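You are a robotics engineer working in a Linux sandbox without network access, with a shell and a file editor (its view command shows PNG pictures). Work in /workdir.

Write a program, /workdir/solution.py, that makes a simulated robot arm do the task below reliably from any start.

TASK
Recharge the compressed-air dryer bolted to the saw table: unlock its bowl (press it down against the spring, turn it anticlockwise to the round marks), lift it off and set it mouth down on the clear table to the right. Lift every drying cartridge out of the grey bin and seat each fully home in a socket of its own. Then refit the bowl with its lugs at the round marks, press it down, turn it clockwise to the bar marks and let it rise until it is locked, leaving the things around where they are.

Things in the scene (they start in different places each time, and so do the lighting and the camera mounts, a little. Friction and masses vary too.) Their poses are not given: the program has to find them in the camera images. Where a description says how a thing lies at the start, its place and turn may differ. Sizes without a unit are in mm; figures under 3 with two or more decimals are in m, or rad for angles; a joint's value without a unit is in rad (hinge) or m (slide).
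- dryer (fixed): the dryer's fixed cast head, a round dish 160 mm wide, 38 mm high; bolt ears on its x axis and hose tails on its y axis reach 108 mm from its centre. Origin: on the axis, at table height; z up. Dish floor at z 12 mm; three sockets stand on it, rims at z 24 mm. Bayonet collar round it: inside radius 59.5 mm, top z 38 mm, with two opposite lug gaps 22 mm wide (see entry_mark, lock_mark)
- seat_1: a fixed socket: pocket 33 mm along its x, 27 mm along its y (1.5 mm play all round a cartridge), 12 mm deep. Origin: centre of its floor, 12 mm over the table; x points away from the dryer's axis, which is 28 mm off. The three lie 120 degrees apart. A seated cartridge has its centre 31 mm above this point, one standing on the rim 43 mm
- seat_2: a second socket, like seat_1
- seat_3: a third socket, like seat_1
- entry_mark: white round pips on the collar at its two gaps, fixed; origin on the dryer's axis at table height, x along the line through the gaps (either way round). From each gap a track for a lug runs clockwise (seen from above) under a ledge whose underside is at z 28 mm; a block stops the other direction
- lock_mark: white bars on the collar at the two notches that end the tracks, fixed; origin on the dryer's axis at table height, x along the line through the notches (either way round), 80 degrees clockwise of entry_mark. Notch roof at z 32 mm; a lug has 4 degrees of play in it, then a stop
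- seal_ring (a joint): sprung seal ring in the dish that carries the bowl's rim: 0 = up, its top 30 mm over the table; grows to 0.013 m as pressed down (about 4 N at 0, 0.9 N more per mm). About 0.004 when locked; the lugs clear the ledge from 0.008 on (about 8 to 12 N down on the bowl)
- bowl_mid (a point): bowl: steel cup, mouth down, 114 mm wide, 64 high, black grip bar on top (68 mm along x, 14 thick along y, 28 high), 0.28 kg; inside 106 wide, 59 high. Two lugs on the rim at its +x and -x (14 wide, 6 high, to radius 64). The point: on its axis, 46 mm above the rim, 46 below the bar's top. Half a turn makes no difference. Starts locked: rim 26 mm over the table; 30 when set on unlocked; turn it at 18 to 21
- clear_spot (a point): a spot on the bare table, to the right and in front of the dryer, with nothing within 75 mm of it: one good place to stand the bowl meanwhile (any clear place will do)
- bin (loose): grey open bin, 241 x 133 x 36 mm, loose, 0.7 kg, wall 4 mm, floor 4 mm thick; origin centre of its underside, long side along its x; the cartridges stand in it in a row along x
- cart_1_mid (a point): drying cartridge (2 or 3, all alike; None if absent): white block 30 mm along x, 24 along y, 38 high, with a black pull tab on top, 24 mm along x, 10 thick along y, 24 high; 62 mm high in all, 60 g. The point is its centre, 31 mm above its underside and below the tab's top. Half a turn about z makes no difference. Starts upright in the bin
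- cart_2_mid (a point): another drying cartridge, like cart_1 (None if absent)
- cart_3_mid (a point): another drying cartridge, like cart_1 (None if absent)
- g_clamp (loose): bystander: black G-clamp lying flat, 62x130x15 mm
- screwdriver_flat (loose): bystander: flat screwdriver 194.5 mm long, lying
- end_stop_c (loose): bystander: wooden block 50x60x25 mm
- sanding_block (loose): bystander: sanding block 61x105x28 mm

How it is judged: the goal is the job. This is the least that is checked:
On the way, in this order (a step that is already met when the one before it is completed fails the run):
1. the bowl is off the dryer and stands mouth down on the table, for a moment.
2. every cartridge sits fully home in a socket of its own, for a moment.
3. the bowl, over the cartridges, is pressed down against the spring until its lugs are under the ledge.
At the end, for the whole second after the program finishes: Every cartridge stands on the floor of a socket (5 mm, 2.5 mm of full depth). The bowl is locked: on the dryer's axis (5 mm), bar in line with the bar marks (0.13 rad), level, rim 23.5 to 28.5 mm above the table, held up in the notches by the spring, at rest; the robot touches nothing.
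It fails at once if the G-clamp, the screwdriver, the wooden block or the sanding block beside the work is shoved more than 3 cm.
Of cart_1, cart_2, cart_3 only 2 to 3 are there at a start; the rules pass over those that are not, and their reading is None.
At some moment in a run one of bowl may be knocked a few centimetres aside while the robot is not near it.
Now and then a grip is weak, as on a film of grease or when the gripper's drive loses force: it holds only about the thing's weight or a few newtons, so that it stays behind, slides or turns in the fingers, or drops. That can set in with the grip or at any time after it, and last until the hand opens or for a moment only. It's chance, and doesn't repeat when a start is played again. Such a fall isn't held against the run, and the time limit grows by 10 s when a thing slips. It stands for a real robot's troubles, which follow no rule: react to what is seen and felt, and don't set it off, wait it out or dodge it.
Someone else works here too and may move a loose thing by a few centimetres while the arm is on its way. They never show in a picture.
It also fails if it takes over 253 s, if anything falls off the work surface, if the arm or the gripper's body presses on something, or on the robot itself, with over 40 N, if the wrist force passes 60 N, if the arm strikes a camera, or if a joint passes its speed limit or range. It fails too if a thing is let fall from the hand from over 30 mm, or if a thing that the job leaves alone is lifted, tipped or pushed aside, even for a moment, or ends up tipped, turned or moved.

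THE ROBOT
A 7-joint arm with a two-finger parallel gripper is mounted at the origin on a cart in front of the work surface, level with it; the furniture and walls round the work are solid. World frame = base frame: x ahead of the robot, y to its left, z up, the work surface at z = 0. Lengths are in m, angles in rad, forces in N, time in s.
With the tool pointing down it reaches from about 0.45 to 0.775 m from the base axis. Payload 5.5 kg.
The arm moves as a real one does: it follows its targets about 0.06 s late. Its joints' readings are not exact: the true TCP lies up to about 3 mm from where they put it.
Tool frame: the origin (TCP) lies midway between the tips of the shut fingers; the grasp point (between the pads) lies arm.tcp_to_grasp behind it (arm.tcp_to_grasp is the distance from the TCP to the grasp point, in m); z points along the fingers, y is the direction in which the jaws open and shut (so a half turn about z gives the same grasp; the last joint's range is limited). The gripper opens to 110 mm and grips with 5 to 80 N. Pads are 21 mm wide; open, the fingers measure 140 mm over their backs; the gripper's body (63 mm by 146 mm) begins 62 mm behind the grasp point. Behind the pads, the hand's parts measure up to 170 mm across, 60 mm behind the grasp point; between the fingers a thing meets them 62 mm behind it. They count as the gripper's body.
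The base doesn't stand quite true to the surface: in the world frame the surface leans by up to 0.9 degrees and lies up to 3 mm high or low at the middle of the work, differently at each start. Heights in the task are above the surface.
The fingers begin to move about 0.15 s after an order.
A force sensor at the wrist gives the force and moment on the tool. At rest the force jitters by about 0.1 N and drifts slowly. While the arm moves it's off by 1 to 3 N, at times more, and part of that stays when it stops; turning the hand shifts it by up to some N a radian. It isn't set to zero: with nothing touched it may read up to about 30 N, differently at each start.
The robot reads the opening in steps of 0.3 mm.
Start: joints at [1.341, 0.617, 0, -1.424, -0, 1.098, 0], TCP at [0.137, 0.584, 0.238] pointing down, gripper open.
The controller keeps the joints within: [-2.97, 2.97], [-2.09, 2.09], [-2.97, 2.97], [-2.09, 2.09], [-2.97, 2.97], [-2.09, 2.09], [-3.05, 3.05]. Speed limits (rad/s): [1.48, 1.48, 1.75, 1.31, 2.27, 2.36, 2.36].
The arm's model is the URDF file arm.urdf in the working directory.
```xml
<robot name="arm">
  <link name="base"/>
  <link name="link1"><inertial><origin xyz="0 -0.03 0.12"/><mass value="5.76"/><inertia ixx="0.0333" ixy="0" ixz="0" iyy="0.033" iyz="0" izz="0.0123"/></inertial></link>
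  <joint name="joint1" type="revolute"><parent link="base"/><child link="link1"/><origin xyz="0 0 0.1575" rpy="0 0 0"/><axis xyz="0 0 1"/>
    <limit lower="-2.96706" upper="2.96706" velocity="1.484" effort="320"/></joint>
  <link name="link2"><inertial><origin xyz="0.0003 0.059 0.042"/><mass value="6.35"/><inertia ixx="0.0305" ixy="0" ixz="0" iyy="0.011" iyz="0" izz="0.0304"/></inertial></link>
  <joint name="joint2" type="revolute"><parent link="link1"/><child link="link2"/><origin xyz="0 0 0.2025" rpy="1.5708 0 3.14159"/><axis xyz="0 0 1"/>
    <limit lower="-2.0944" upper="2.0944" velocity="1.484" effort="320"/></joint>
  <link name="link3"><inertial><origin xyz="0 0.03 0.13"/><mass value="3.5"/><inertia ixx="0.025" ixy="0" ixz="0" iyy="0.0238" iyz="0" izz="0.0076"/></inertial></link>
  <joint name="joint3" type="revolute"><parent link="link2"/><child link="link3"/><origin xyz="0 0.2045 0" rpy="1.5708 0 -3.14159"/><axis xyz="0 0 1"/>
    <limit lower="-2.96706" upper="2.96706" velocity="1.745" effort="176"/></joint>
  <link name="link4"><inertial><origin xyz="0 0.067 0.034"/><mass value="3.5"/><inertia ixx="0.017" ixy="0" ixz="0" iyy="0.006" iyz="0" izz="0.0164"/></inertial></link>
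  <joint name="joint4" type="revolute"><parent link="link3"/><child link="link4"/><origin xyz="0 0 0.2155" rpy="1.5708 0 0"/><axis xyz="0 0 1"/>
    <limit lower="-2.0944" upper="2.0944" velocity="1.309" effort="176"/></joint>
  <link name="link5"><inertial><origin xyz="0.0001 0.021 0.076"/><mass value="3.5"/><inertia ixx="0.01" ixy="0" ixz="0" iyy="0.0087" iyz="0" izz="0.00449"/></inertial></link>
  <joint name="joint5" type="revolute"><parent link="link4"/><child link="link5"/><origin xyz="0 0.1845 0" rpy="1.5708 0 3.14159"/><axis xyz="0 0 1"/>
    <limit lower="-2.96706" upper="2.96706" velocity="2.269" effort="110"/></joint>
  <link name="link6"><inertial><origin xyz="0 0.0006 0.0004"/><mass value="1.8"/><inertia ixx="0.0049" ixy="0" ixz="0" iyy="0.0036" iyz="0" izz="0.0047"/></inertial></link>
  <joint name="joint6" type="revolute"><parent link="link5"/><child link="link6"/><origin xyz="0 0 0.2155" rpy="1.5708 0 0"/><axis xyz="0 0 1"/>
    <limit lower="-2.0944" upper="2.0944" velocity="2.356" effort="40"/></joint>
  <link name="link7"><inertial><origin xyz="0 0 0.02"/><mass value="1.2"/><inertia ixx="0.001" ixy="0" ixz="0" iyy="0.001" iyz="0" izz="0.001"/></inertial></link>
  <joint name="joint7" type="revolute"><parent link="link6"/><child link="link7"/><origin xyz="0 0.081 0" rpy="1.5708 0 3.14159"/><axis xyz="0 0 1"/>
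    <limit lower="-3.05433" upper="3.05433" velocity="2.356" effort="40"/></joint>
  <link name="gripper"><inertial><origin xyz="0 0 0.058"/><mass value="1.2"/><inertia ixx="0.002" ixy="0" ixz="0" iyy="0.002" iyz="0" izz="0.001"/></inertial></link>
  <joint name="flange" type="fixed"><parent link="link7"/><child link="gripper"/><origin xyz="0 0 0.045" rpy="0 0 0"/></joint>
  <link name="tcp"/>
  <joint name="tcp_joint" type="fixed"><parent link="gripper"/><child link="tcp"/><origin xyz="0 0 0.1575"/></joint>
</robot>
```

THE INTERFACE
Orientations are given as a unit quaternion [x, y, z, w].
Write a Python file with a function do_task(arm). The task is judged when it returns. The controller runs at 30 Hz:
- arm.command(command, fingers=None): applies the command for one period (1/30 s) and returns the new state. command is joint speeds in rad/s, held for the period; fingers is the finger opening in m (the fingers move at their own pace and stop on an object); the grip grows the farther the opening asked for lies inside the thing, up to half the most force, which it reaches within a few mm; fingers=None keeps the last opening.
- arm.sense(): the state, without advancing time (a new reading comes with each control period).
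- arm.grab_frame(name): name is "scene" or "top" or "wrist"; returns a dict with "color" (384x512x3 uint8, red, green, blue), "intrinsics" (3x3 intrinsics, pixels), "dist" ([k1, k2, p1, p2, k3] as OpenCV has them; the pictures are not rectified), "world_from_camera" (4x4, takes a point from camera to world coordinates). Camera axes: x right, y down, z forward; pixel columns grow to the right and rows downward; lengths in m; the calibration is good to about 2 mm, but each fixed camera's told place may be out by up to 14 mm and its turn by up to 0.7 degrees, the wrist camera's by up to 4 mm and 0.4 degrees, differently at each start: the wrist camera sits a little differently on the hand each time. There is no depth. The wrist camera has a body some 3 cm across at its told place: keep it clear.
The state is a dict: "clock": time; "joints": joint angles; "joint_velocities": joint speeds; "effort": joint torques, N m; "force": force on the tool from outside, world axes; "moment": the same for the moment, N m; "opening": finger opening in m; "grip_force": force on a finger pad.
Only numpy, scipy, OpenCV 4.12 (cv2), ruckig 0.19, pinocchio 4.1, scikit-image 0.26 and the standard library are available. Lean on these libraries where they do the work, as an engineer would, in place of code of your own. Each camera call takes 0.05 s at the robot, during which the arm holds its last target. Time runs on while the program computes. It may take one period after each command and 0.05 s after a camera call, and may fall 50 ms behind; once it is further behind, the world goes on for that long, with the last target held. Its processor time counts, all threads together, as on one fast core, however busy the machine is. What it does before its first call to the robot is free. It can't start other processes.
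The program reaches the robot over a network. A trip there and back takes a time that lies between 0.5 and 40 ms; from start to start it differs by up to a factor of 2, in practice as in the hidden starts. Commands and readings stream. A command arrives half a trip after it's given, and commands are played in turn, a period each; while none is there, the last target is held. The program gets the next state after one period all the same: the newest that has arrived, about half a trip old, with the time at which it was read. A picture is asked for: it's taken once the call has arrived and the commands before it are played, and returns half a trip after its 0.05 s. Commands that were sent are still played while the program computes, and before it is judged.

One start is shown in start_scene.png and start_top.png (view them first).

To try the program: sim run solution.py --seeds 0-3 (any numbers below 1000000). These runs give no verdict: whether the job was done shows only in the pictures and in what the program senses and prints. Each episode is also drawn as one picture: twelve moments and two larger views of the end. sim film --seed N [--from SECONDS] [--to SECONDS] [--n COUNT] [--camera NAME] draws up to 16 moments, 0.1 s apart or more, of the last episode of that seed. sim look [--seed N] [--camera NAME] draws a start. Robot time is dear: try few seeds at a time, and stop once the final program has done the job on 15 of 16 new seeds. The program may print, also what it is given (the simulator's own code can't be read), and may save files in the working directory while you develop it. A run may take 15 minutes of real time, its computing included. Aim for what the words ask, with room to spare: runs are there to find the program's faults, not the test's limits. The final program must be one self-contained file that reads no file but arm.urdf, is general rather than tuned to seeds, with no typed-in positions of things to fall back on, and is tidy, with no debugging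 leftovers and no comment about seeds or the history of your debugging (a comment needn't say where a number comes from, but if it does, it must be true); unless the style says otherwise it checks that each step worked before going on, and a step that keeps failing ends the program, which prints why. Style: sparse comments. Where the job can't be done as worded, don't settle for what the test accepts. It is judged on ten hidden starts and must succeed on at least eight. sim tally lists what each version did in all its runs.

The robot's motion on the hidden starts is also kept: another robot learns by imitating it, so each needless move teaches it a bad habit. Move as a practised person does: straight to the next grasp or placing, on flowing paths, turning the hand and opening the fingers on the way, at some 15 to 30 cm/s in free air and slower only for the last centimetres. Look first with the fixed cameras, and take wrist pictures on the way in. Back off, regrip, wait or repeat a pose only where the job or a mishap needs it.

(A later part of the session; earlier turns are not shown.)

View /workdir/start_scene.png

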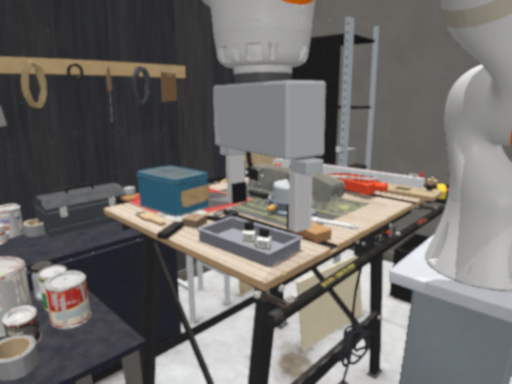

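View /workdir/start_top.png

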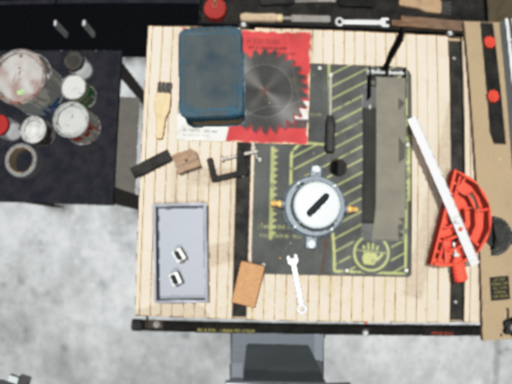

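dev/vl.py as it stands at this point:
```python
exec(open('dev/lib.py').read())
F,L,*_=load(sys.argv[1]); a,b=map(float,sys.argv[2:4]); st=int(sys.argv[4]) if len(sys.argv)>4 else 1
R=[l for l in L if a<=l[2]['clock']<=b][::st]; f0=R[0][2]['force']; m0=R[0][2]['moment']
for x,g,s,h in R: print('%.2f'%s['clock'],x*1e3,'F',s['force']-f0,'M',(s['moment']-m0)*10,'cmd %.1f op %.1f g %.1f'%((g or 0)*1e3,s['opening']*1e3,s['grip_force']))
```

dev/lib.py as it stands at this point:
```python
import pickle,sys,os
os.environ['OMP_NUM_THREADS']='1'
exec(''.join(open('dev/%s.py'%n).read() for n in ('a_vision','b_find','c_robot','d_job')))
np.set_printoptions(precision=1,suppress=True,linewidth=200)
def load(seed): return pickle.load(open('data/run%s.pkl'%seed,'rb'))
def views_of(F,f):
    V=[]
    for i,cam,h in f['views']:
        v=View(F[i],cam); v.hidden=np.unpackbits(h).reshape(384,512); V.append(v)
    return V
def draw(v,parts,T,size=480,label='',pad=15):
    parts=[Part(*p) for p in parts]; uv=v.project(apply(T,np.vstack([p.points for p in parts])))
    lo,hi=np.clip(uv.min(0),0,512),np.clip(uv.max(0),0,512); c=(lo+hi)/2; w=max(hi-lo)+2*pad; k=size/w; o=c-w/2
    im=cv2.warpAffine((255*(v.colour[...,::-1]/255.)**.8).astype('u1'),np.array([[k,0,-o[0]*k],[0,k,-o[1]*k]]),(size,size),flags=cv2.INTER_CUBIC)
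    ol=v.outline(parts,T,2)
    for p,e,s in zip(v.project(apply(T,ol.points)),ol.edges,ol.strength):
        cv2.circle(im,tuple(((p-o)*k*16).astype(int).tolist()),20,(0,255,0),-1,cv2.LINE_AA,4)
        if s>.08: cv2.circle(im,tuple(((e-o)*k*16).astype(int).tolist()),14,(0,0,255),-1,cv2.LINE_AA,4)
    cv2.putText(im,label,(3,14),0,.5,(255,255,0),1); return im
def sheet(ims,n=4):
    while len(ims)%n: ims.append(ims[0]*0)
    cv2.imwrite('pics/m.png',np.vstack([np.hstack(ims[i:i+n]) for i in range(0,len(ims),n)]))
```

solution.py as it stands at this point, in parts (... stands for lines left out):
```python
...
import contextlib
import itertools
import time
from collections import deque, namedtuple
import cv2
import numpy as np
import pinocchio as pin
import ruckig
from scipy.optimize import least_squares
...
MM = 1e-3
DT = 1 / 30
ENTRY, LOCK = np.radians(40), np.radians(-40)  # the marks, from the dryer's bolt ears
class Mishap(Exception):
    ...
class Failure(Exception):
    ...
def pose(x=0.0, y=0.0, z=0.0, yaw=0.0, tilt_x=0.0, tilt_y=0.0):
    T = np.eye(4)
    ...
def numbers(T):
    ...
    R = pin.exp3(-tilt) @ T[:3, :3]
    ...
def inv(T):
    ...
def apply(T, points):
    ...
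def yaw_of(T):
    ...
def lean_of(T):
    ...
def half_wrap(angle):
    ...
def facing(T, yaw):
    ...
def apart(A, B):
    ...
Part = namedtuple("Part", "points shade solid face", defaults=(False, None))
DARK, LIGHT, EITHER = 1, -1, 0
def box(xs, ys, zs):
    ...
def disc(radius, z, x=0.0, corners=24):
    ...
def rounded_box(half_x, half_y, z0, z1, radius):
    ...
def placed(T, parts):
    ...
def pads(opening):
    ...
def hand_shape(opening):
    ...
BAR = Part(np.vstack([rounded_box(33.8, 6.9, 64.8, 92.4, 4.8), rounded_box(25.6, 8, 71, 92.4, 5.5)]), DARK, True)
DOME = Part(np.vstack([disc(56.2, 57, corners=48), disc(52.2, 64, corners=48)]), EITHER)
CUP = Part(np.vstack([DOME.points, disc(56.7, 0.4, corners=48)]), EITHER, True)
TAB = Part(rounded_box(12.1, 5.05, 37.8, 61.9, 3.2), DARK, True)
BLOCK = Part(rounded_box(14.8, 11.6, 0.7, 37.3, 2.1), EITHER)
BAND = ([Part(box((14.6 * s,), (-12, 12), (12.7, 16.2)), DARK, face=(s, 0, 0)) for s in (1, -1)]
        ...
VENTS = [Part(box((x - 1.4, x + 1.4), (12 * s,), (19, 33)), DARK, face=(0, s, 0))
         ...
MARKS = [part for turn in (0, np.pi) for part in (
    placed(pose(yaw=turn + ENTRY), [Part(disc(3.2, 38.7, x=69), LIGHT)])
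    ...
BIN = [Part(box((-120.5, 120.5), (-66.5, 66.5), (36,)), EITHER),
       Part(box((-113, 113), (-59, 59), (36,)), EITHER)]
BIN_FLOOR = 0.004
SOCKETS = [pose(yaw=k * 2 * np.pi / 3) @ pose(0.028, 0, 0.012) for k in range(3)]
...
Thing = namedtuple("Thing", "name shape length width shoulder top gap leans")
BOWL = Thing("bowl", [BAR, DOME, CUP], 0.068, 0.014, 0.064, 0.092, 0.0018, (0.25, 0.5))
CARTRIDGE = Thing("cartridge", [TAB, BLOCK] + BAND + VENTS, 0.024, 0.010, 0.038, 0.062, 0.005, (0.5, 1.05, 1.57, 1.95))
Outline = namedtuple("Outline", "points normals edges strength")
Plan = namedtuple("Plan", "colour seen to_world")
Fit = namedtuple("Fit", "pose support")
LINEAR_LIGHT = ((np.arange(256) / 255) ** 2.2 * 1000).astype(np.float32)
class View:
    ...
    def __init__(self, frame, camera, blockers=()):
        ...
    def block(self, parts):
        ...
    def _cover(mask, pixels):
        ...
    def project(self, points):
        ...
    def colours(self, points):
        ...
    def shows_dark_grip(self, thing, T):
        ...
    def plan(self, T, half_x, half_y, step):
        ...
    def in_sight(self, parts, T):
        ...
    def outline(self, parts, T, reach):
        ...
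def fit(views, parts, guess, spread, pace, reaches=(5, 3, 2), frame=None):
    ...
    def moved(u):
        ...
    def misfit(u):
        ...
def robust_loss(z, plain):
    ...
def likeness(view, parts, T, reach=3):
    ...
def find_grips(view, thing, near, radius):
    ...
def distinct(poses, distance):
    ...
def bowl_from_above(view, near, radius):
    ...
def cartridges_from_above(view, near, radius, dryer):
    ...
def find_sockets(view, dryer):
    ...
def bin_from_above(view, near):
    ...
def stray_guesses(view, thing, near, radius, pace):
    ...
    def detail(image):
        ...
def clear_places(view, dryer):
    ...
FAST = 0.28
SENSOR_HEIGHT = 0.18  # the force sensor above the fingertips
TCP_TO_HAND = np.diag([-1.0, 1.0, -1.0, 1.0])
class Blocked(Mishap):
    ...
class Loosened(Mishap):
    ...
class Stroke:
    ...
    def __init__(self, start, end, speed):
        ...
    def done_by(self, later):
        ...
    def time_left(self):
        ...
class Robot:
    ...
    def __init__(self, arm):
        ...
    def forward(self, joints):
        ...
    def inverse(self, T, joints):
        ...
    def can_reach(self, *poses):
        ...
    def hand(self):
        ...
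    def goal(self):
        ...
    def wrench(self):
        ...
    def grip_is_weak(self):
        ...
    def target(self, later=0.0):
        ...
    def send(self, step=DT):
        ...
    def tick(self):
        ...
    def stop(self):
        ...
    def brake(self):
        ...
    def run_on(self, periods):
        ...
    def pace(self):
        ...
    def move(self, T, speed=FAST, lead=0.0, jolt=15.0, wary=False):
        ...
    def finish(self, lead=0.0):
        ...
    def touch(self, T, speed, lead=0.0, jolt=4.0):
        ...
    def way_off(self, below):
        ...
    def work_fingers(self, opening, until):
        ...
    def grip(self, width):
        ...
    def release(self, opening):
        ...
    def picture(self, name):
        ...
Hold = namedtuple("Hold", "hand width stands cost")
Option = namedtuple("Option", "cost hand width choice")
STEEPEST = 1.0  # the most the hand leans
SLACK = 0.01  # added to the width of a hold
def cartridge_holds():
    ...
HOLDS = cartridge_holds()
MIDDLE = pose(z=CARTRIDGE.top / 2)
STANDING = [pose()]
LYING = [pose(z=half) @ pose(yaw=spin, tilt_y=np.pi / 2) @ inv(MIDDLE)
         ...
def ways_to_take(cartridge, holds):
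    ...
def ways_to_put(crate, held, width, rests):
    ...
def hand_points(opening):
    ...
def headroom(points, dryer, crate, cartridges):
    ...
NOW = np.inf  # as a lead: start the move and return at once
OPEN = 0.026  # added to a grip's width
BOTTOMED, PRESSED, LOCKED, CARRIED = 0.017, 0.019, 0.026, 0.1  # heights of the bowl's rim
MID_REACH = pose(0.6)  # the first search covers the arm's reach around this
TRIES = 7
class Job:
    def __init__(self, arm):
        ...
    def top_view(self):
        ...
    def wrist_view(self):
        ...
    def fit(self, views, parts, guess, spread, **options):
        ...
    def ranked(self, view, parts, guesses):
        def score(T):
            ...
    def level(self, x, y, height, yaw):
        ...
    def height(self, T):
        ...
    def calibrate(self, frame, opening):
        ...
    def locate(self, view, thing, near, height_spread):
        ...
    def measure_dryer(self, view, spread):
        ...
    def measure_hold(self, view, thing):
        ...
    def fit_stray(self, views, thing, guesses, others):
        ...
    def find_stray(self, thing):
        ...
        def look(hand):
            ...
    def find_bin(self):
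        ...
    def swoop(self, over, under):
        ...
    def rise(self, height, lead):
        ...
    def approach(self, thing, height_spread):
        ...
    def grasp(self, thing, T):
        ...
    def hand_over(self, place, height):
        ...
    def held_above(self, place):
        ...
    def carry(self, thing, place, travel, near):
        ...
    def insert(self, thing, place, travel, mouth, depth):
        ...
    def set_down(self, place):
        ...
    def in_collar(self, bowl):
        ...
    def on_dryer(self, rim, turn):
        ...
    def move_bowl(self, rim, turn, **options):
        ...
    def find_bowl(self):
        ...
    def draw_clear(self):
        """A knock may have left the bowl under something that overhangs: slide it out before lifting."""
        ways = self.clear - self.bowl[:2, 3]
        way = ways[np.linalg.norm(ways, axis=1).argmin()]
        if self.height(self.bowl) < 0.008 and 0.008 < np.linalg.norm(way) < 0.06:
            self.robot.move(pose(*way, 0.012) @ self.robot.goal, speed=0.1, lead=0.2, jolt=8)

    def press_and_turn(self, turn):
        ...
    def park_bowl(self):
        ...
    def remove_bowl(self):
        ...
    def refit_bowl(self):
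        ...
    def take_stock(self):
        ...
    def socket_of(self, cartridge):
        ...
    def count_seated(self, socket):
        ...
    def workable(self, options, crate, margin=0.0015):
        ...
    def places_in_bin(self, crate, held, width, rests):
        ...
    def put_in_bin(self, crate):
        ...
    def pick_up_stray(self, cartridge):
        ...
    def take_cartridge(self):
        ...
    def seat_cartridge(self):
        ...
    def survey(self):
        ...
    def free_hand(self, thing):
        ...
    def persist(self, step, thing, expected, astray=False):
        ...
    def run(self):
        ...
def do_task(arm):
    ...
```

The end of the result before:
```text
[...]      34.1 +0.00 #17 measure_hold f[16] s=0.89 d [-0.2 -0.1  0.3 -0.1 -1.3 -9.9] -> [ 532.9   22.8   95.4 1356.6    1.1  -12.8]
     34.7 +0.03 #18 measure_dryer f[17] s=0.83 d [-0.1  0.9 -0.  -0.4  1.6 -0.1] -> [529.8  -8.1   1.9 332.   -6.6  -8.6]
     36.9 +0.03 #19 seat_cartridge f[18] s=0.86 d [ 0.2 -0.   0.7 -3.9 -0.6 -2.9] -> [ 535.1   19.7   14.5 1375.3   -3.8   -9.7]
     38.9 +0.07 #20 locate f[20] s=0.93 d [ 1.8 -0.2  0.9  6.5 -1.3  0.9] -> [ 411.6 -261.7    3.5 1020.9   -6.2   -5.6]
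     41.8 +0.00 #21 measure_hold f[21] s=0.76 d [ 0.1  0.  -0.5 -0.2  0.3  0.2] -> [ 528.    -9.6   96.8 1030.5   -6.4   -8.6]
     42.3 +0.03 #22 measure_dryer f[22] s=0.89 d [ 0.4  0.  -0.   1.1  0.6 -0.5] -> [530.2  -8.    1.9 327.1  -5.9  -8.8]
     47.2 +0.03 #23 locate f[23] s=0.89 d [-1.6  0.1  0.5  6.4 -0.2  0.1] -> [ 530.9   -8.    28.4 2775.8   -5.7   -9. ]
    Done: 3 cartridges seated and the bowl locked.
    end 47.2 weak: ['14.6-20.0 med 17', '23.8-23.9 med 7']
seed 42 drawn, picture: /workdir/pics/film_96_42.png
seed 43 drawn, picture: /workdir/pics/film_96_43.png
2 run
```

```bash
cd /workdir && python3 - <<'E'
exec(open('dev/lib.py').read())
F,L,fits,info=load(42)
for t,f,s,h in L:
    if 29.1<s['clock']<31.2: print('%.2f'%s['clock'],t*1e3,np.array(s['force']),np.array(s['moment']),'%.1f %.0f'%(s['opening']*1e3,s['grip_force']),'%.3f'%s['joints'][3])
cv2.imwrite('pics/m.png',np.hstack([F[14]['color'][...,::-1],F[15]['color'][...,::-1]]))
E
sim film --seed 42 --from 28.5 --to 33 --n 12
```

View /workdir/pics/m.png

```text
29.13 [ 338.4 -239.3  138.   869.1    6.7  -10.6] [-13.4 -12.4   4.3] [-0.2  0.4  0.4] 40.1 0 -2.066
29.17 [ 337.1 -240.4  135.7  867.4    6.7  -10.6] [-12.2 -12.1   4.7] [-0.3  0.4  0.4] 40.1 0 -2.067
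29.27 [ 336.4 -241.1  133.2  866.4    6.7  -10.6] [-11.7 -11.9   2.8] [-0.2  0.3  0.4] 40.1 0 -2.067
29.31 [ 336.1 -241.3  130.6  866.     6.7  -10.6] [-10.  -10.6   6.8] [-0.1  0.2  0.4] 40.1 0 -2.067
29.34 [ 336.1 -241.4  127.7  865.9    6.7  -10.6] [-10.8 -11.2   5.2] [-0.2  0.3  0.4] 40.1 0 -2.067
29.38 [ 336.1 -241.4  124.3  865.7    6.6  -10.8] [-11.3 -11.3   4.1] [-0.2  0.3  0.4] 40.1 0 -2.067
29.41 [ 336.2 -241.4  120.4  865.3    6.6  -11. ] [-11.  -11.5   4.3] [-0.2  0.3  0.4] 40.1 0 -2.067
29.44 [ 336.3 -241.4  115.7  864.7    6.5  -11.4] [-10.9 -11.5   4.1] [-0.2  0.2  0.4] 40.1 0 -2.067
29.48 [ 336.5 -241.5  110.4  863.9    6.3  -11.9] [-11.2 -11.7   4.4] [-0.2  0.2  0.4] 40.1 0 -2.067
29.51 [ 336.7 -241.5  104.6  863.     6.2  -12.6] [-11.1 -11.8   4.4] [-0.2  0.2  0.4] 40.1 0 -2.067
29.54 [ 336.9 -241.5   98.7  862.1    6.   -13.2] [-11.3 -11.5   4. ] [-0.2  0.2  0.4] 40.1 0 -2.067
29.57 [ 337.1 -241.6   93.   861.1    5.8  -13.9] [-10.5 -12.5   3. ] [-0.2  0.2  0.4] 40.1 0 -2.067
29.61 [ 337.3 -241.6   87.7  860.1    5.6  -14.5] [-10.7 -12.4   3.3] [-0.2  0.3  0.4] 40.1 0 -2.067
29.64 [ 337.5 -241.7   83.   859.2    5.4  -15.2] [-11.1 -10.2   3.2] [-0.2  0.2  0.4] 40.1 0 -2.067
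29.68 [ 337.6 -241.8   78.8  858.2    5.3  -15.8] [-11.6  -9.9   2.9] [-0.2  0.3  0.4] 40.1 0 -2.067
29.71 [ 337.8 -241.8   75.2  857.2    5.1  -16.5] [-11.8 -10.2   2.6] [-0.2  0.2  0.4] 40.1 0 -2.067
29.74 [ 338.  -241.9   72.   856.3    4.9  -17.1] [-12.1 -10.3   2.5] [-0.2  0.2  0.4] 40.1 0 -2.067
29.77 [ 338.1 -241.9   69.4  855.6    4.8  -17.6] [-11.  -10.6   1.7] [-0.2  0.2  0.4] 40.1 0 -2.067
29.81 [ 338.2 -242.    67.4  855.     4.7  -18. ] [-11.1 -10.3   2.2] [-0.2  0.3  0.4] 40.1 0 -2.067
29.84 [ 338.2 -242.    66.2  854.7    4.6  -18.2] [-10.4 -11.    2.1] [-0.2  0.2  0.4] 40.1 0 -2.067
29.88 [ 338.3 -242.    65.7  854.5    4.6  -18.3] [-11.1 -10.9   2.4] [-0.2  0.3  0.4] 40.1 0 -2.067
29.91 [ 338.3 -242.    65.4  854.4    4.6  -18.4] [-11.1 -10.6   1.9] [-0.2  0.3  0.4] 40.1 0 -2.067
29.94 [ 338.3 -242.    65.4  854.4    4.6  -18.4] [-11.5 -10.9   2.3] [-0.2  0.3  0.4] 40.1 0 -2.067
29.98 [ 338.3 -242.    65.4  854.4    4.6  -18.4] [-11.3 -10.8   3. ] [-0.2  0.3  0.4] 40.1 0 -2.067
30.01 [ 338.3 -242.    65.4  854.4    4.6  -18.4] [-11.  -11.    3.5] [-0.2  0.3  0.4] 40.1 0 -2.067
30.04 [ 338.3 -242.    65.4  854.4    4.6  -18.4] [-11.2 -11.3   3.5] [-0.2  0.3  0.4] 37.0 0 -2.067
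30.07 [ 338.3 -242.    65.4  854.4    4.6  -18.4] [-11.2 -11.    3.6] [-0.2  0.3  0.4] 28.3 0 -2.067
30.11 [ 338.3 -242.    65.4  854.4    4.6  -18.4] [-11.3 -11.2   3.4] [-0.2  0.3  0.4] 18.0 0 -2.067
30.14 [ 338.3 -242.    65.4  854.4    4.6  -18.4] [ -9.4 -12.9  11.7] [-0.8 -0.4  0.4] 14.0 40 -2.067
30.18 [ 338.3 -242.    65.4  854.4    4.6  -18.4] [-11.7 -11.2  11.9] [-0.5 -0.   0.4] 14.0 40 -2.067
30.21 [ 338.3 -242.    65.4  854.4    4.6  -18.4] [-11.7 -11.   11.1] [-0.5 -0.   0.4] 14.0 40 -2.067
30.24 [ 338.3 -242.    65.4  854.4    4.6  -18.4] [-11.5 -11.3  10.9] [-0.5 -0.   0.4] 14.0 40 -2.067
30.27 [ 338.5 -241.9   65.5  854.4    4.6  -18.4] [-11.6 -11.1  10.6] [-0.5 -0.   0.4] 14.0 40 -2.067
30.31 [ 339.  -241.6   65.8  854.4    4.6  -18.4] [-11.7 -11.4  10.1] [-0.6 -0.   0.4] 14.0 40 -2.067
30.34 [ 340.  -241.    66.3  854.4    4.6  -18.4] [-12.  -12.8   8.2] [-0.8  0.1  0.4] 14.0 40 -2.067
30.38 [ 341.6 -240.    67.1  854.4    4.6  -18.4] [-12.3 -13.3   6.2] [-0.8  0.2  0.4] 14.0 40 -2.067
30.41 [ 343.7 -238.8   68.2  854.4    4.6  -18.4] [-11.9 -12.7   1.3] [-0.4  0.4  0.4] 14.0 40 -2.067
30.44 [ 339.9 -241.3   67.   853.9   18.     0.4] [-13.5 -12.6  -1.2] [-0.3  0.5  0.4] 14.0 40 -2.067
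30.48 [ 339.9 -241.3   67.   853.9   18.     0.4] [-3.4 -4.1  4.1] [ 0.3 -0.4  0.4] 14.0 40 -2.067
30.51 [ 339.9 -241.3   67.   853.9   18.     0.4] [-12.5 -11.9   1.7] [-0.3  0.4  0.4] 14.0 40 -2.067
30.54 [ 339.9 -241.3   67.   853.9   18.     0.4] [-12.2 -11.3   4.1] [-0.3  0.1  0.5] 14.0 40 -2.067
30.57 [ 339.9 -241.3   67.   853.9   18.     0.4] [-10.9 -10.3   6.7] [-0.1 -0.1  0.5] 14.0 40 -2.067
30.61 [ 339.9 -241.3   67.   853.9   18.     0.4] [-11.  -10.1   7. ] [-0.1 -0.   0.5] 14.0 40 -2.067
30.64 [ 339.9 -241.3   67.   853.9   18.     0.4] [-11.1  -9.9   6.8] [-0.1 -0.   0.5] 14.0 40 -2.067
30.68 [ 339.9 -241.3   67.   853.9   18.     0.4] [-11.1 -10.3   6.8] [-0.2  0.   0.4] 14.0 40 -2.067
30.71 [ 339.9 -241.3   67.   853.9   18.     0.4] [-11.1 -10.2   6.5] [-0.2  0.   0.5] 14.0 40 -2.067
30.74 [ 339.9 -241.3   67.1  853.9   18.     0.4] [-11.  -10.    6.5] [-0.2  0.   0.5] 14.0 40 -2.067
30.77 [ 339.9 -241.3   67.3  853.9   18.     0.4] [-10.8 -10.3   6.3] [-0.2  0.   0.4] 14.0 40 -2.067
30.81 [ 339.9 -241.3   68.1  853.9   18.     0.4] [-10.1 -11.1   4.1] [-0.3 -0.1  0.4] 14.0 40 -2.067
30.84 [ 339.9 -241.3   69.5  853.9   18.     0.4] [-10.7 -11.3   1.1] [-0.3  0.2  0.4] 14.0 40 -2.067
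30.88 [ 339.9 -241.3   71.9  853.9   18.     0.4] [-11.2 -10.8  -1.3] [-0.2  0.3  0.4] 14.0 40 -2.067
30.91 [ 339.9 -241.3   75.2  853.9   18.     0.4] [-11.1 -10.4  -1.2] [-0.2  0.3  0.4] 14.0 40 -2.067
30.94 [ 339.8 -241.4   79.6  853.9   18.     0.4] [-11.4 -11.1  -1.6] [-0.2  0.3  0.4] 14.0 40 -2.067
30.98 [ 339.8 -241.4   84.9  853.9   18.     0.4] [-10.8 -10.5  -1.9] [-0.2  0.3  0.4] 14.0 40 -2.067
31.01 [ 339.7 -241.5   91.2  853.9   18.     0.4] [-11.4 -11.   -0.9] [-0.2  0.3  0.4] 14.0 40 -2.067
31.04 [ 339.6 -241.5   98.3  853.9   18.     0.4] [-10.5 -10.6  -1.2] [-0.2  0.3  0.4] 14.0 40 -2.067
31.07 [ 339.5 -241.6  105.8  853.9   18.     0.4] [-11.3 -11.3  -1.3] [-0.2  0.3  0.4] 14.0 40 -2.067
31.11 [ 339.5 -241.7  113.6  853.9   18.     0.4] [-11.7  -9.8  -1.1] [-0.2  0.3  0.4] 14.0 40 -2.066
31.14 [ 339.4 -241.8  121.5  853.9   18.     0.4] [-12.  -10.6  -0.4] [-0.2  0.3  0.4] 14.0 40 -2.065
31.18 [ 339.3 -241.8  129.2  853.9   18.     0.4] [-12.1 -10.    0.2] [-0.2  0.3  0.4] 14.0 40 -2.064
picture: /workdir/pics/part_5_42.png
```

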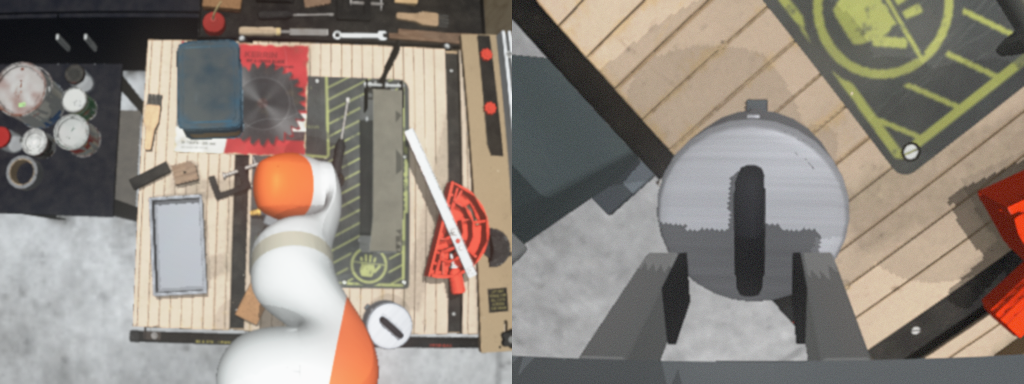

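```bash
cd /workdir && python3 - <<'E'
exec(open('dev/ed.py').read())
rep('d_job','speed=0.1, lead=0.2, jolt=8)\n\n    def press','speed=0.1, lead=0.2)\n\n    def press')
E
cat dev/[a-d]_*.py > solution.py; awk 'length>120' solution.py; wc -l solution.py; sim run solution.py --seeds 44-47 2>&1 | tee data/val5.txt
```

```text
1277 solution.py
seed 44: ran (47.69 s)
  peaks (forces smoothed over 0.04 s; joint_speed as a share of its limit): {'wrist_N': 22.9, 'joint_speed': 0.56}; upsets: ['bowl knocked at 15.3 s']
  printed:
    Done: 3 cartridges seated and the bowl locked.
seed 45: ran (47.12 s)
  peaks (forces smoothed over 0.04 s; joint_speed as a share of its limit): {'wrist_N': 15.21, 'joint_speed': 0.75}; upsets: ['bowl knocked at 33.5 s']
  printed:
    Done: 3 cartridges seated and the bowl locked.
seed 46: ran (38.69 s)
  peaks (forces smoothed over 0.04 s; joint_speed as a share of its limit): {'wrist_N': 13.56, 'joint_speed': 0.7}; upsets: ['bowl knocked at 26.0 s']
  printed:
    Done: 2 cartridges seated and the bowl locked.
seed 47: ran (46.17 s)
  peaks (forces smoothed over 0.04 s; joint_speed as a share of its limit): {'wrist_N': 16.11, 'joint_speed': 0.74}
  printed:
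    Done: 3 cartridges seated and the bowl locked.
seed 44 drawn, picture: /workdir/pics/film_100_44.png
seed 45 drawn, picture: /workdir/pics/film_100_45.png
seed 46 drawn, picture: /workdir/pics/film_100_46.png
seed 47 drawn, picture: /workdir/pics/film_100_47.png
4 run
```

```bash
cd /workdir && sim run solution.py --seeds 48-51 2>&1 | tee data/val6.txt | grep -v drawn; sim run solution.py --seeds 52-55 2>&1 | tee data/val7.txt | grep -v drawn
```

```text
seed 48: ran (46.61 s)
  peaks (forces smoothed over 0.04 s; joint_speed as a share of its limit): {'wrist_N': 20.61, 'joint_speed': 0.55}
  printed:
    Done: 3 cartridges seated and the bowl locked.
seed 49: ran (47.63 s)
  peaks (forces smoothed over 0.04 s; joint_speed as a share of its limit): {'wrist_N': 15.71, 'joint_speed': 0.76}
  printed:
    Done: 3 cartridges seated and the bowl locked.
seed 50: ran (38.52 s)
  peaks (forces smoothed over 0.04 s; joint_speed as a share of its limit): {'wrist_N': 15.98, 'joint_speed': 0.58}
  printed:
    Done: 2 cartridges seated and the bowl locked.
seed 51: ran (39.48 s)
  peaks (forces smoothed over 0.04 s; joint_speed as a share of its limit): {'wrist_N': 22.89, 'joint_speed': 0.71}
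  printed:
    Done: 2 cartridges seated and the bowl locked.
4 run
seed 52: ran (46.19 s)
  peaks (forces smoothed over 0.04 s; joint_speed as a share of its limit): {'wrist_N': 17.67, 'joint_speed': 0.7}; upsets: ['bowl knocked at 31.9 s']
  printed:
    Done: 3 cartridges seated and the bowl locked.
seed 53: ran (38.76 s)
  peaks (forces smoothed over 0.04 s; joint_speed as a share of its limit): {'wrist_N': 19.01, 'joint_speed': 0.55}
  printed:
    Done: 2 cartridges seated and the bowl locked.
seed 54: ran (49.51 s)
  peaks (forces smoothed over 0.04 s; joint_speed as a share of its limit): {'wrist_N': 15.99, 'joint_speed': 0.64}; upsets: ['bowl knocked at 14.2 s']
  printed:
    Done: 3 cartridges seated and the bowl locked.
seed 55: ran (49.05 s)
  peaks (forces smoothed over 0.04 s; joint_speed as a share of its limit): {'wrist_N': 17.69, 'joint_speed': 0.74}
  printed:
    Done: 3 cartridges seated and the bowl locked.
4 run
```

```bash
cd /workdir && sim run solution.py --seeds 56-59 2>&1 | tee data/val8.txt | grep -v drawn; cat dev/ends.py; python3 dev/ends.py 44 45 46 47 48 49 50 51; cp pics/m.png pics/e1.png; python3 dev/ends.py 52 53 54 55 56 57 58 59; cp pics/m.png pics/e2.png
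```

```text
seed 56: ran (38.79 s)
  peaks (forces smoothed over 0.04 s; joint_speed as a share of its limit): {'wrist_N': 19.26, 'joint_speed': 0.71}
  printed:
    Done: 2 cartridges seated and the bowl locked.
seed 57: ran (45.98 s)
  peaks (forces smoothed over 0.04 s; joint_speed as a share of its limit): {'wrist_N': 21.17, 'joint_speed': 0.76}
  printed:
    Done: 3 cartridges seated and the bowl locked.
seed 58: ran (37.66 s)
  peaks (forces smoothed over 0.04 s; joint_speed as a share of its limit): {'wrist_N': 23.71, 'joint_speed': 0.62}
  printed:
    Done: 2 cartridges seated and the bowl locked.
seed 59: ran (47.27 s)
  peaks (forces smoothed over 0.04 s; joint_speed as a share of its limit): {'wrist_N': 14.45, 'joint_speed': 0.8}; upsets: ['bowl knocked at 26.4 s']
  printed:
    Done: 3 cartridges seated and the bowl locked.
4 run
import cv2,sys,glob,numpy as np
ims=[]
for s in sys.argv[1:]:
    p=max(glob.glob('pics/film_*_%s.png'%s),key=lambda p:int(p.split('_')[1])); im=cv2.imread(p)[675:]
    im=cv2.resize(im,None,fx=.8,fy=.8,interpolation=cv2.INTER_AREA); cv2.putText(im,s,(5,45),0,1,(0,0,255),2); ims.append(im)
while len(ims)%2: ims.append(ims[0]*0)
cv2.imwrite('pics/m.png',np.vstack([np.hstack(ims[i:i+2]) for i in range(0,len(ims),2)]))
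```

View /workdir/pics/e1.png

View /workdir/pics/e2.png

```bash
cd /workdir && sim tally | tail -40; python3 -m pyflakes solution.py 2>&1 | head; grep -n -i -E 'seed|debug|pickle|TODO' solution.py; grep -n 'print(' solution.py; grep -n '#' solution.py | grep -v -- '----'
```

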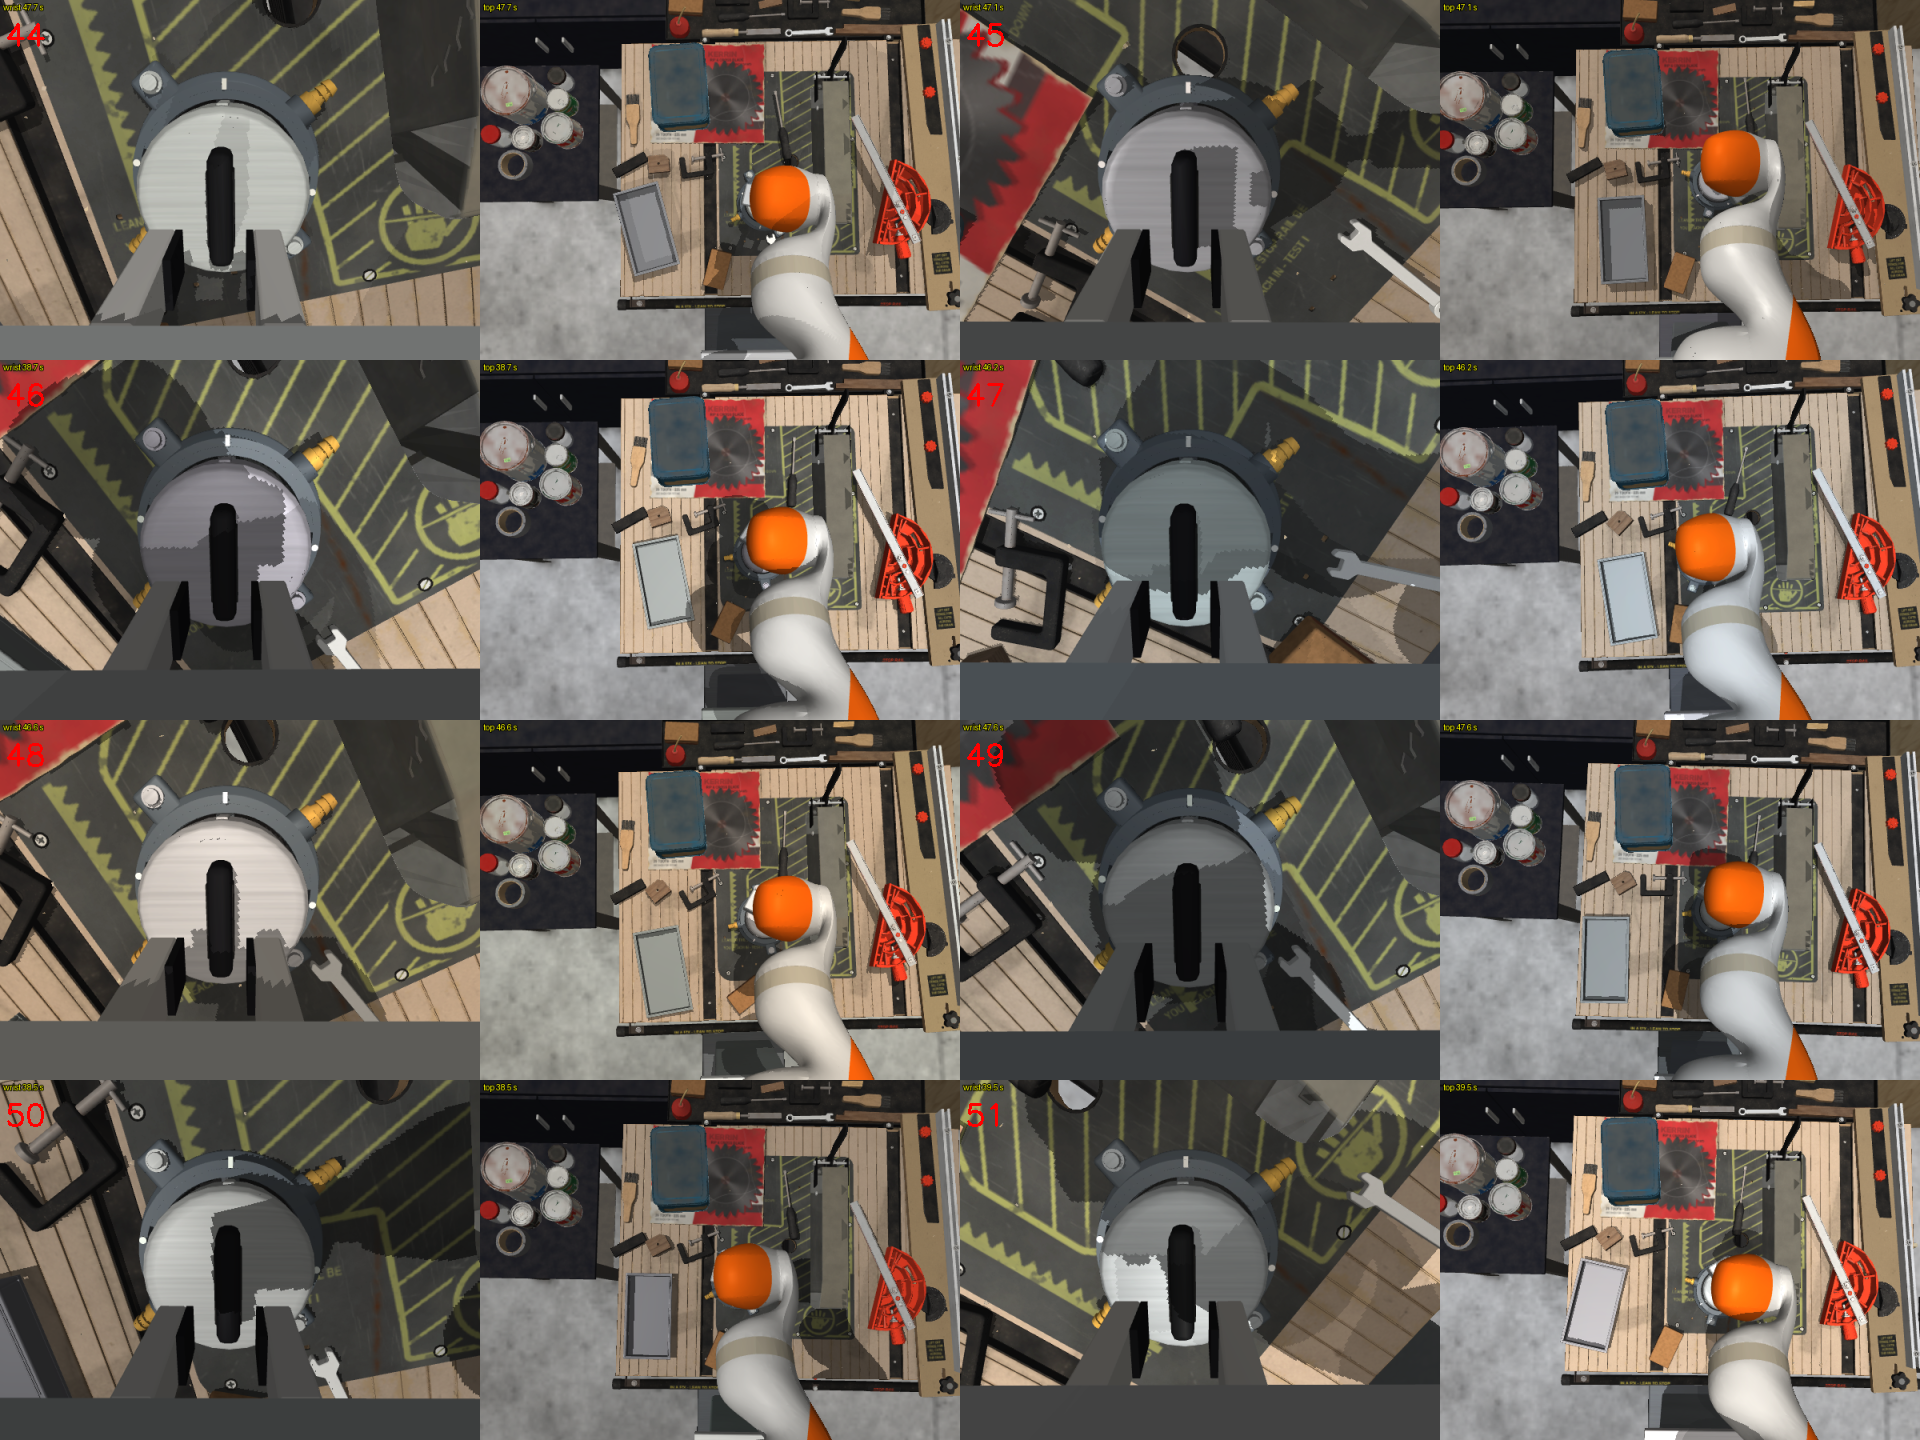

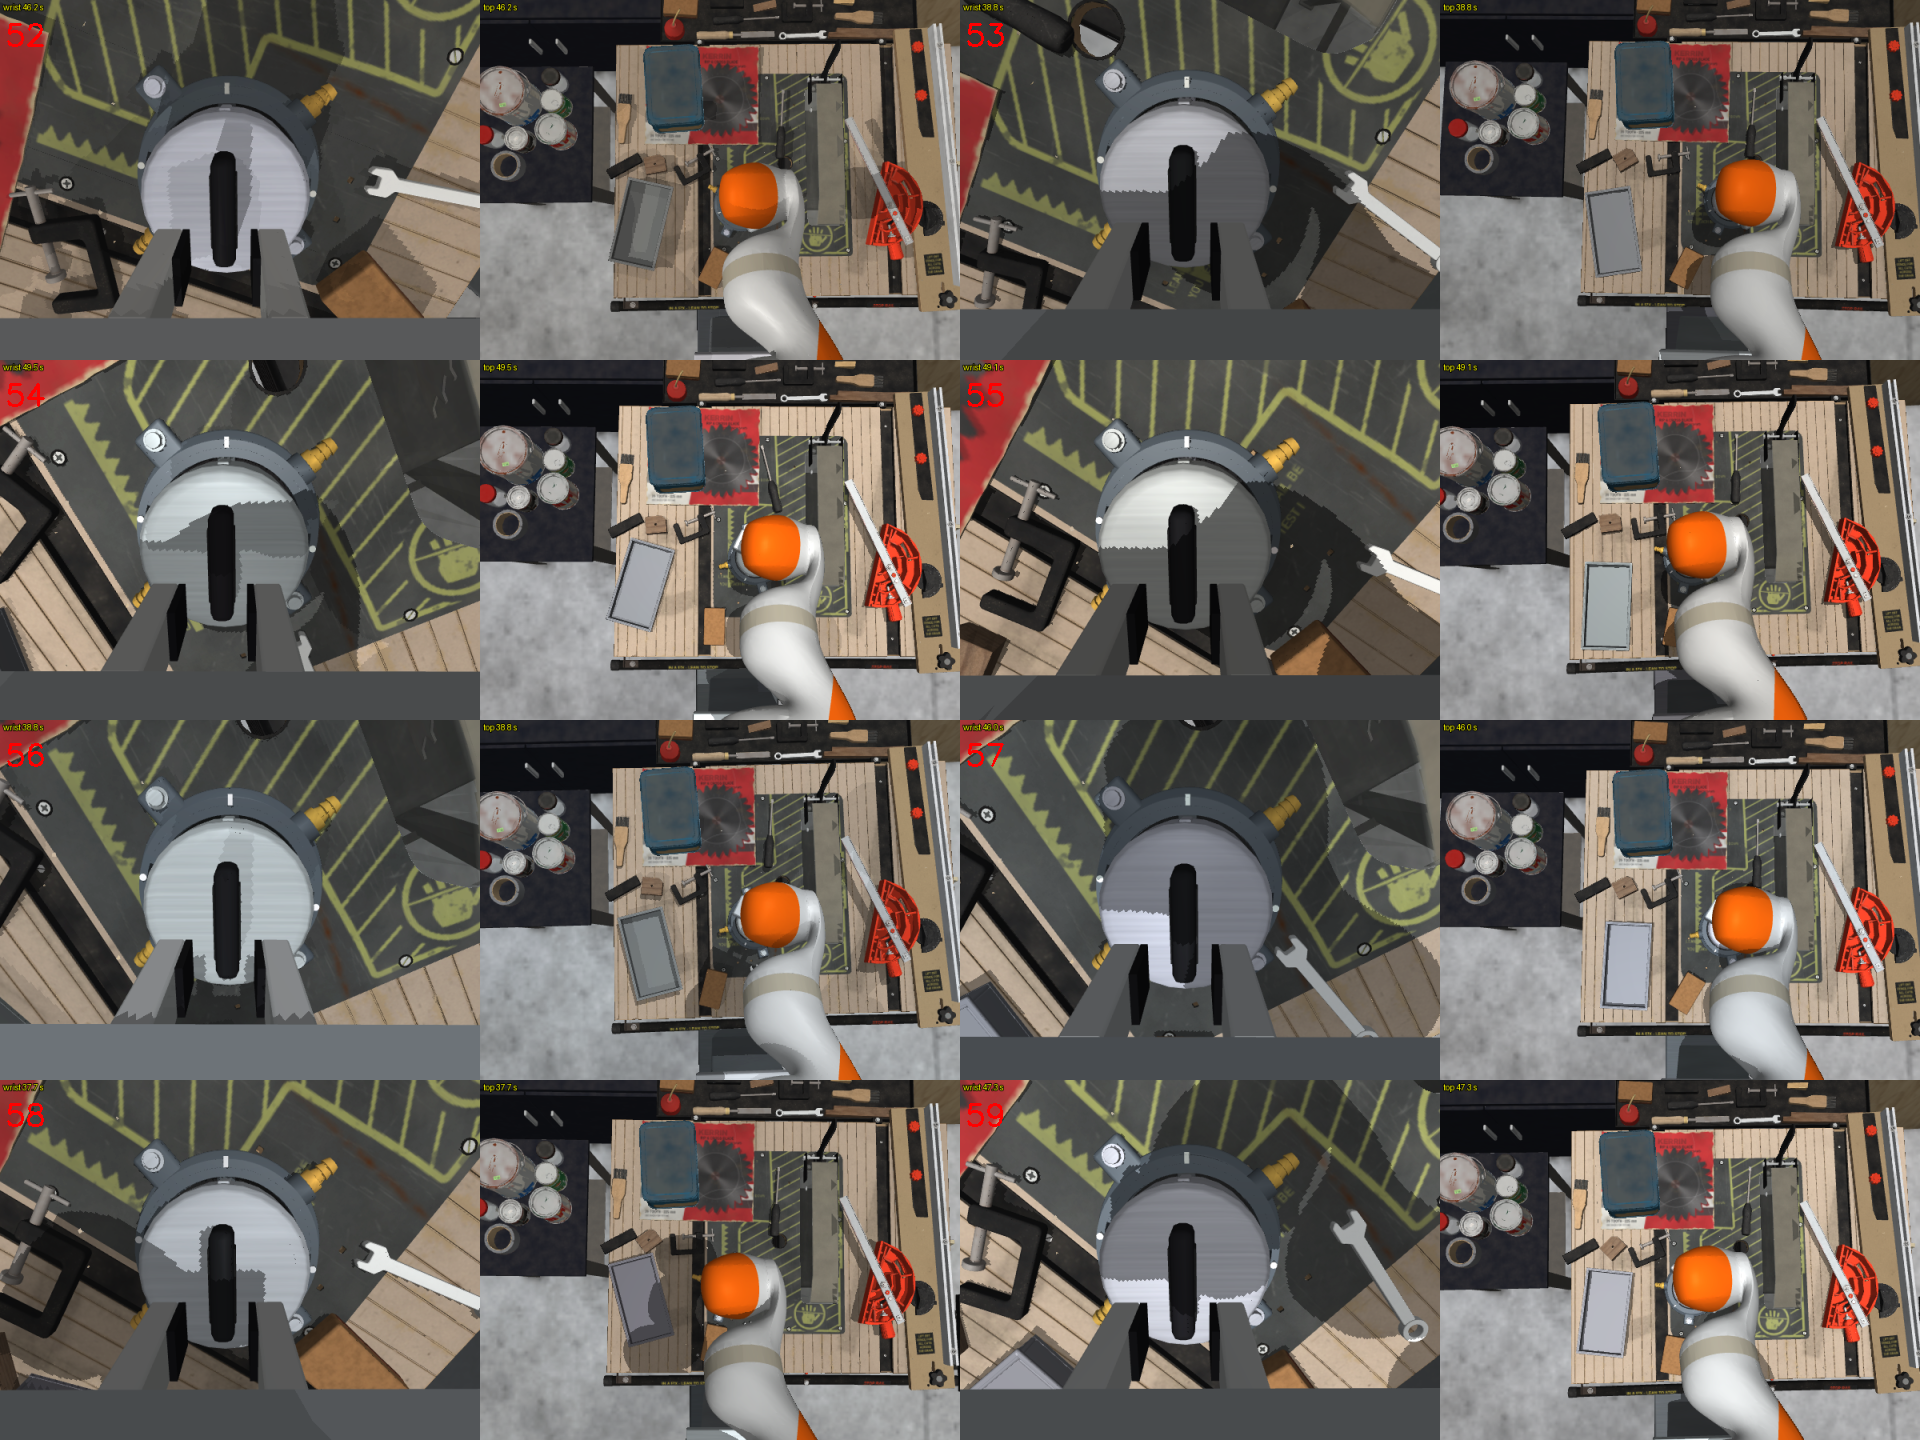

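```text
versions 1-13: 54 runs
version 14, dev/_run.py: 4 runs, on seeds 14-17; peak wrist force 28 N, highest fall 32 mm, largest shift of a thing to be left alone 1 mm
version 15, dev/_run.py: 3 runs, on seeds 5,18-19; peak wrist force 21 N, highest fall 0 mm, largest shift of a thing to be left alone 0 mm
version 16, dev/_run.py: 3 runs, on seeds 19-21; peak wrist force 31 N, highest fall 0 mm, largest shift of a thing to be left alone 0 mm
version 17, dev/_run.py: 3 runs, on seeds 19-21; peak wrist force 24 N, highest fall 0 mm, largest shift of a thing to be left alone 0 mm
version 18, dev/_run.py: 2 runs, on seeds 22-23; peak wrist force 21 N, highest fall 0 mm, largest shift of a thing to be left alone 0 mm
version 19, dev/_run.py: 2 runs, on seeds 22-23; peak wrist force 24 N, highest fall 0 mm, largest shift of a thing to be left alone 0 mm
version 20, dev/_run.py: 4 runs, on seeds 24-27; peak wrist force 20 N, highest fall 0 mm, largest shift of a thing to be left alone 0 mm
version 21, solution.py: 16 runs, on seeds 28-43; peak wrist force 30 N, highest fall 0 mm, largest shift of a thing to be left alone 0 mm
version 22, dev/_run.py: 1 runs, on seeds 35; peak wrist force 15 N, highest fall 0 mm, largest shift of a thing to be left alone 0 mm
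version 23, dev/_run.py: 2 runs, on seeds 42-43; peak wrist force 18 N, highest fall 0 mm, largest shift of a thing to be left alone 0 mm
version 24, dev/_run.py: 2 runs, on seeds 42-43; peak wrist force 23 N, highest fall 0 mm, largest shift of a thing to be left alone 0 mm
version 25, solution.py as it stands: 16 runs, on seeds 44-59; peak wrist force 24 N, highest fall 0 mm, largest shift of a thing to be left alone 0 mm
1250:                print(f"{self.robot.state['clock']:.1f} s, {thing.name}: {mishap}")
1275:        print(f"Done: {len(job.seated)} cartridges seated and the bowl locked.")
1277:        print(f"Stopped: {reason}.")
25:ENTRY, LOCK = np.radians(40), np.radians(-40)  # the marks, from the dryer's bolt ears
83:# A part is a convex body. It is darker (DARK) or lighter (LIGHT) than what lies around it, or
84:# either. A solid part hides those listed after it; one with a face shows only from that side.
139:# The grip (bar or tab) is length by width and rises from shoulder to top. The fingertips
140:# take it a gap above the shoulder. Leans are those in which the thing may come to rest.
427:    free = (labels == 0) | (stats[labels, cv2.CC_STAT_AREA] * step ** 2 < 4e-4)  # specks are sunk screws
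441:SENSOR_HEIGHT, WRIST_HEIGHT = 0.18, 0.2835  # above the fingertips
443:LEAST_SPAN = 0.42  # from shoulder to wrist
522:            J[:, 2] = 0  # the elbow stays up
678:# A hold is the hand's pose in the cartridge's frame. One that stands lets it be set down upright.
681:STEEPEST = 1.0  # the most the hand leans
682:SLACK = 0.01  # added to the width of a hold
754:NOW = np.inf  # as a lead: start the move and return at once
755:OPEN = 0.026  # added to a grip's width
756:BOTTOMED, PRESSED, LOCKED, CARRIED = 0.017, 0.019, 0.026, 0.1  # heights of the bowl's rim
757:MID_REACH = pose(0.6)  # the first search covers the arm's reach around this
764:        self.told_mount = self.mount = None  # the wrist camera on the hand
765:        self.top_shift = np.eye(4)  # the top camera's error
769:        self.expected = None  # where the thing being worked on should stand
770:        self.astray = False  # whether it may instead lie anyhow near there
771:        self.held = None  # its pose in the hand's frame
951:        self.held = pose(*numbers(inv(within_reach(robot.goal)) @ T) * (1, 0, 1, 0, 0, 1))  # the jaws square it up
969:            if robot.grip_is_weak or not robot.loosened:  # else it has slid again since the picture
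983:        view = self.wrist_view()  # the arm's own errors have shifted the aim on the way down
1032:        if robot.loosened:  # it may have slid, so feel for the end of the spring's travel
1142:        margins = (0.0015, -0.002, -0.006, -0.012)  # where it is tight the fingers feel their way
1169:                self.fallen.append(cartridge)  # righting it is easier once the bin is empty
1185:        if robot.strokes:  # nothing has stopped it yet
```

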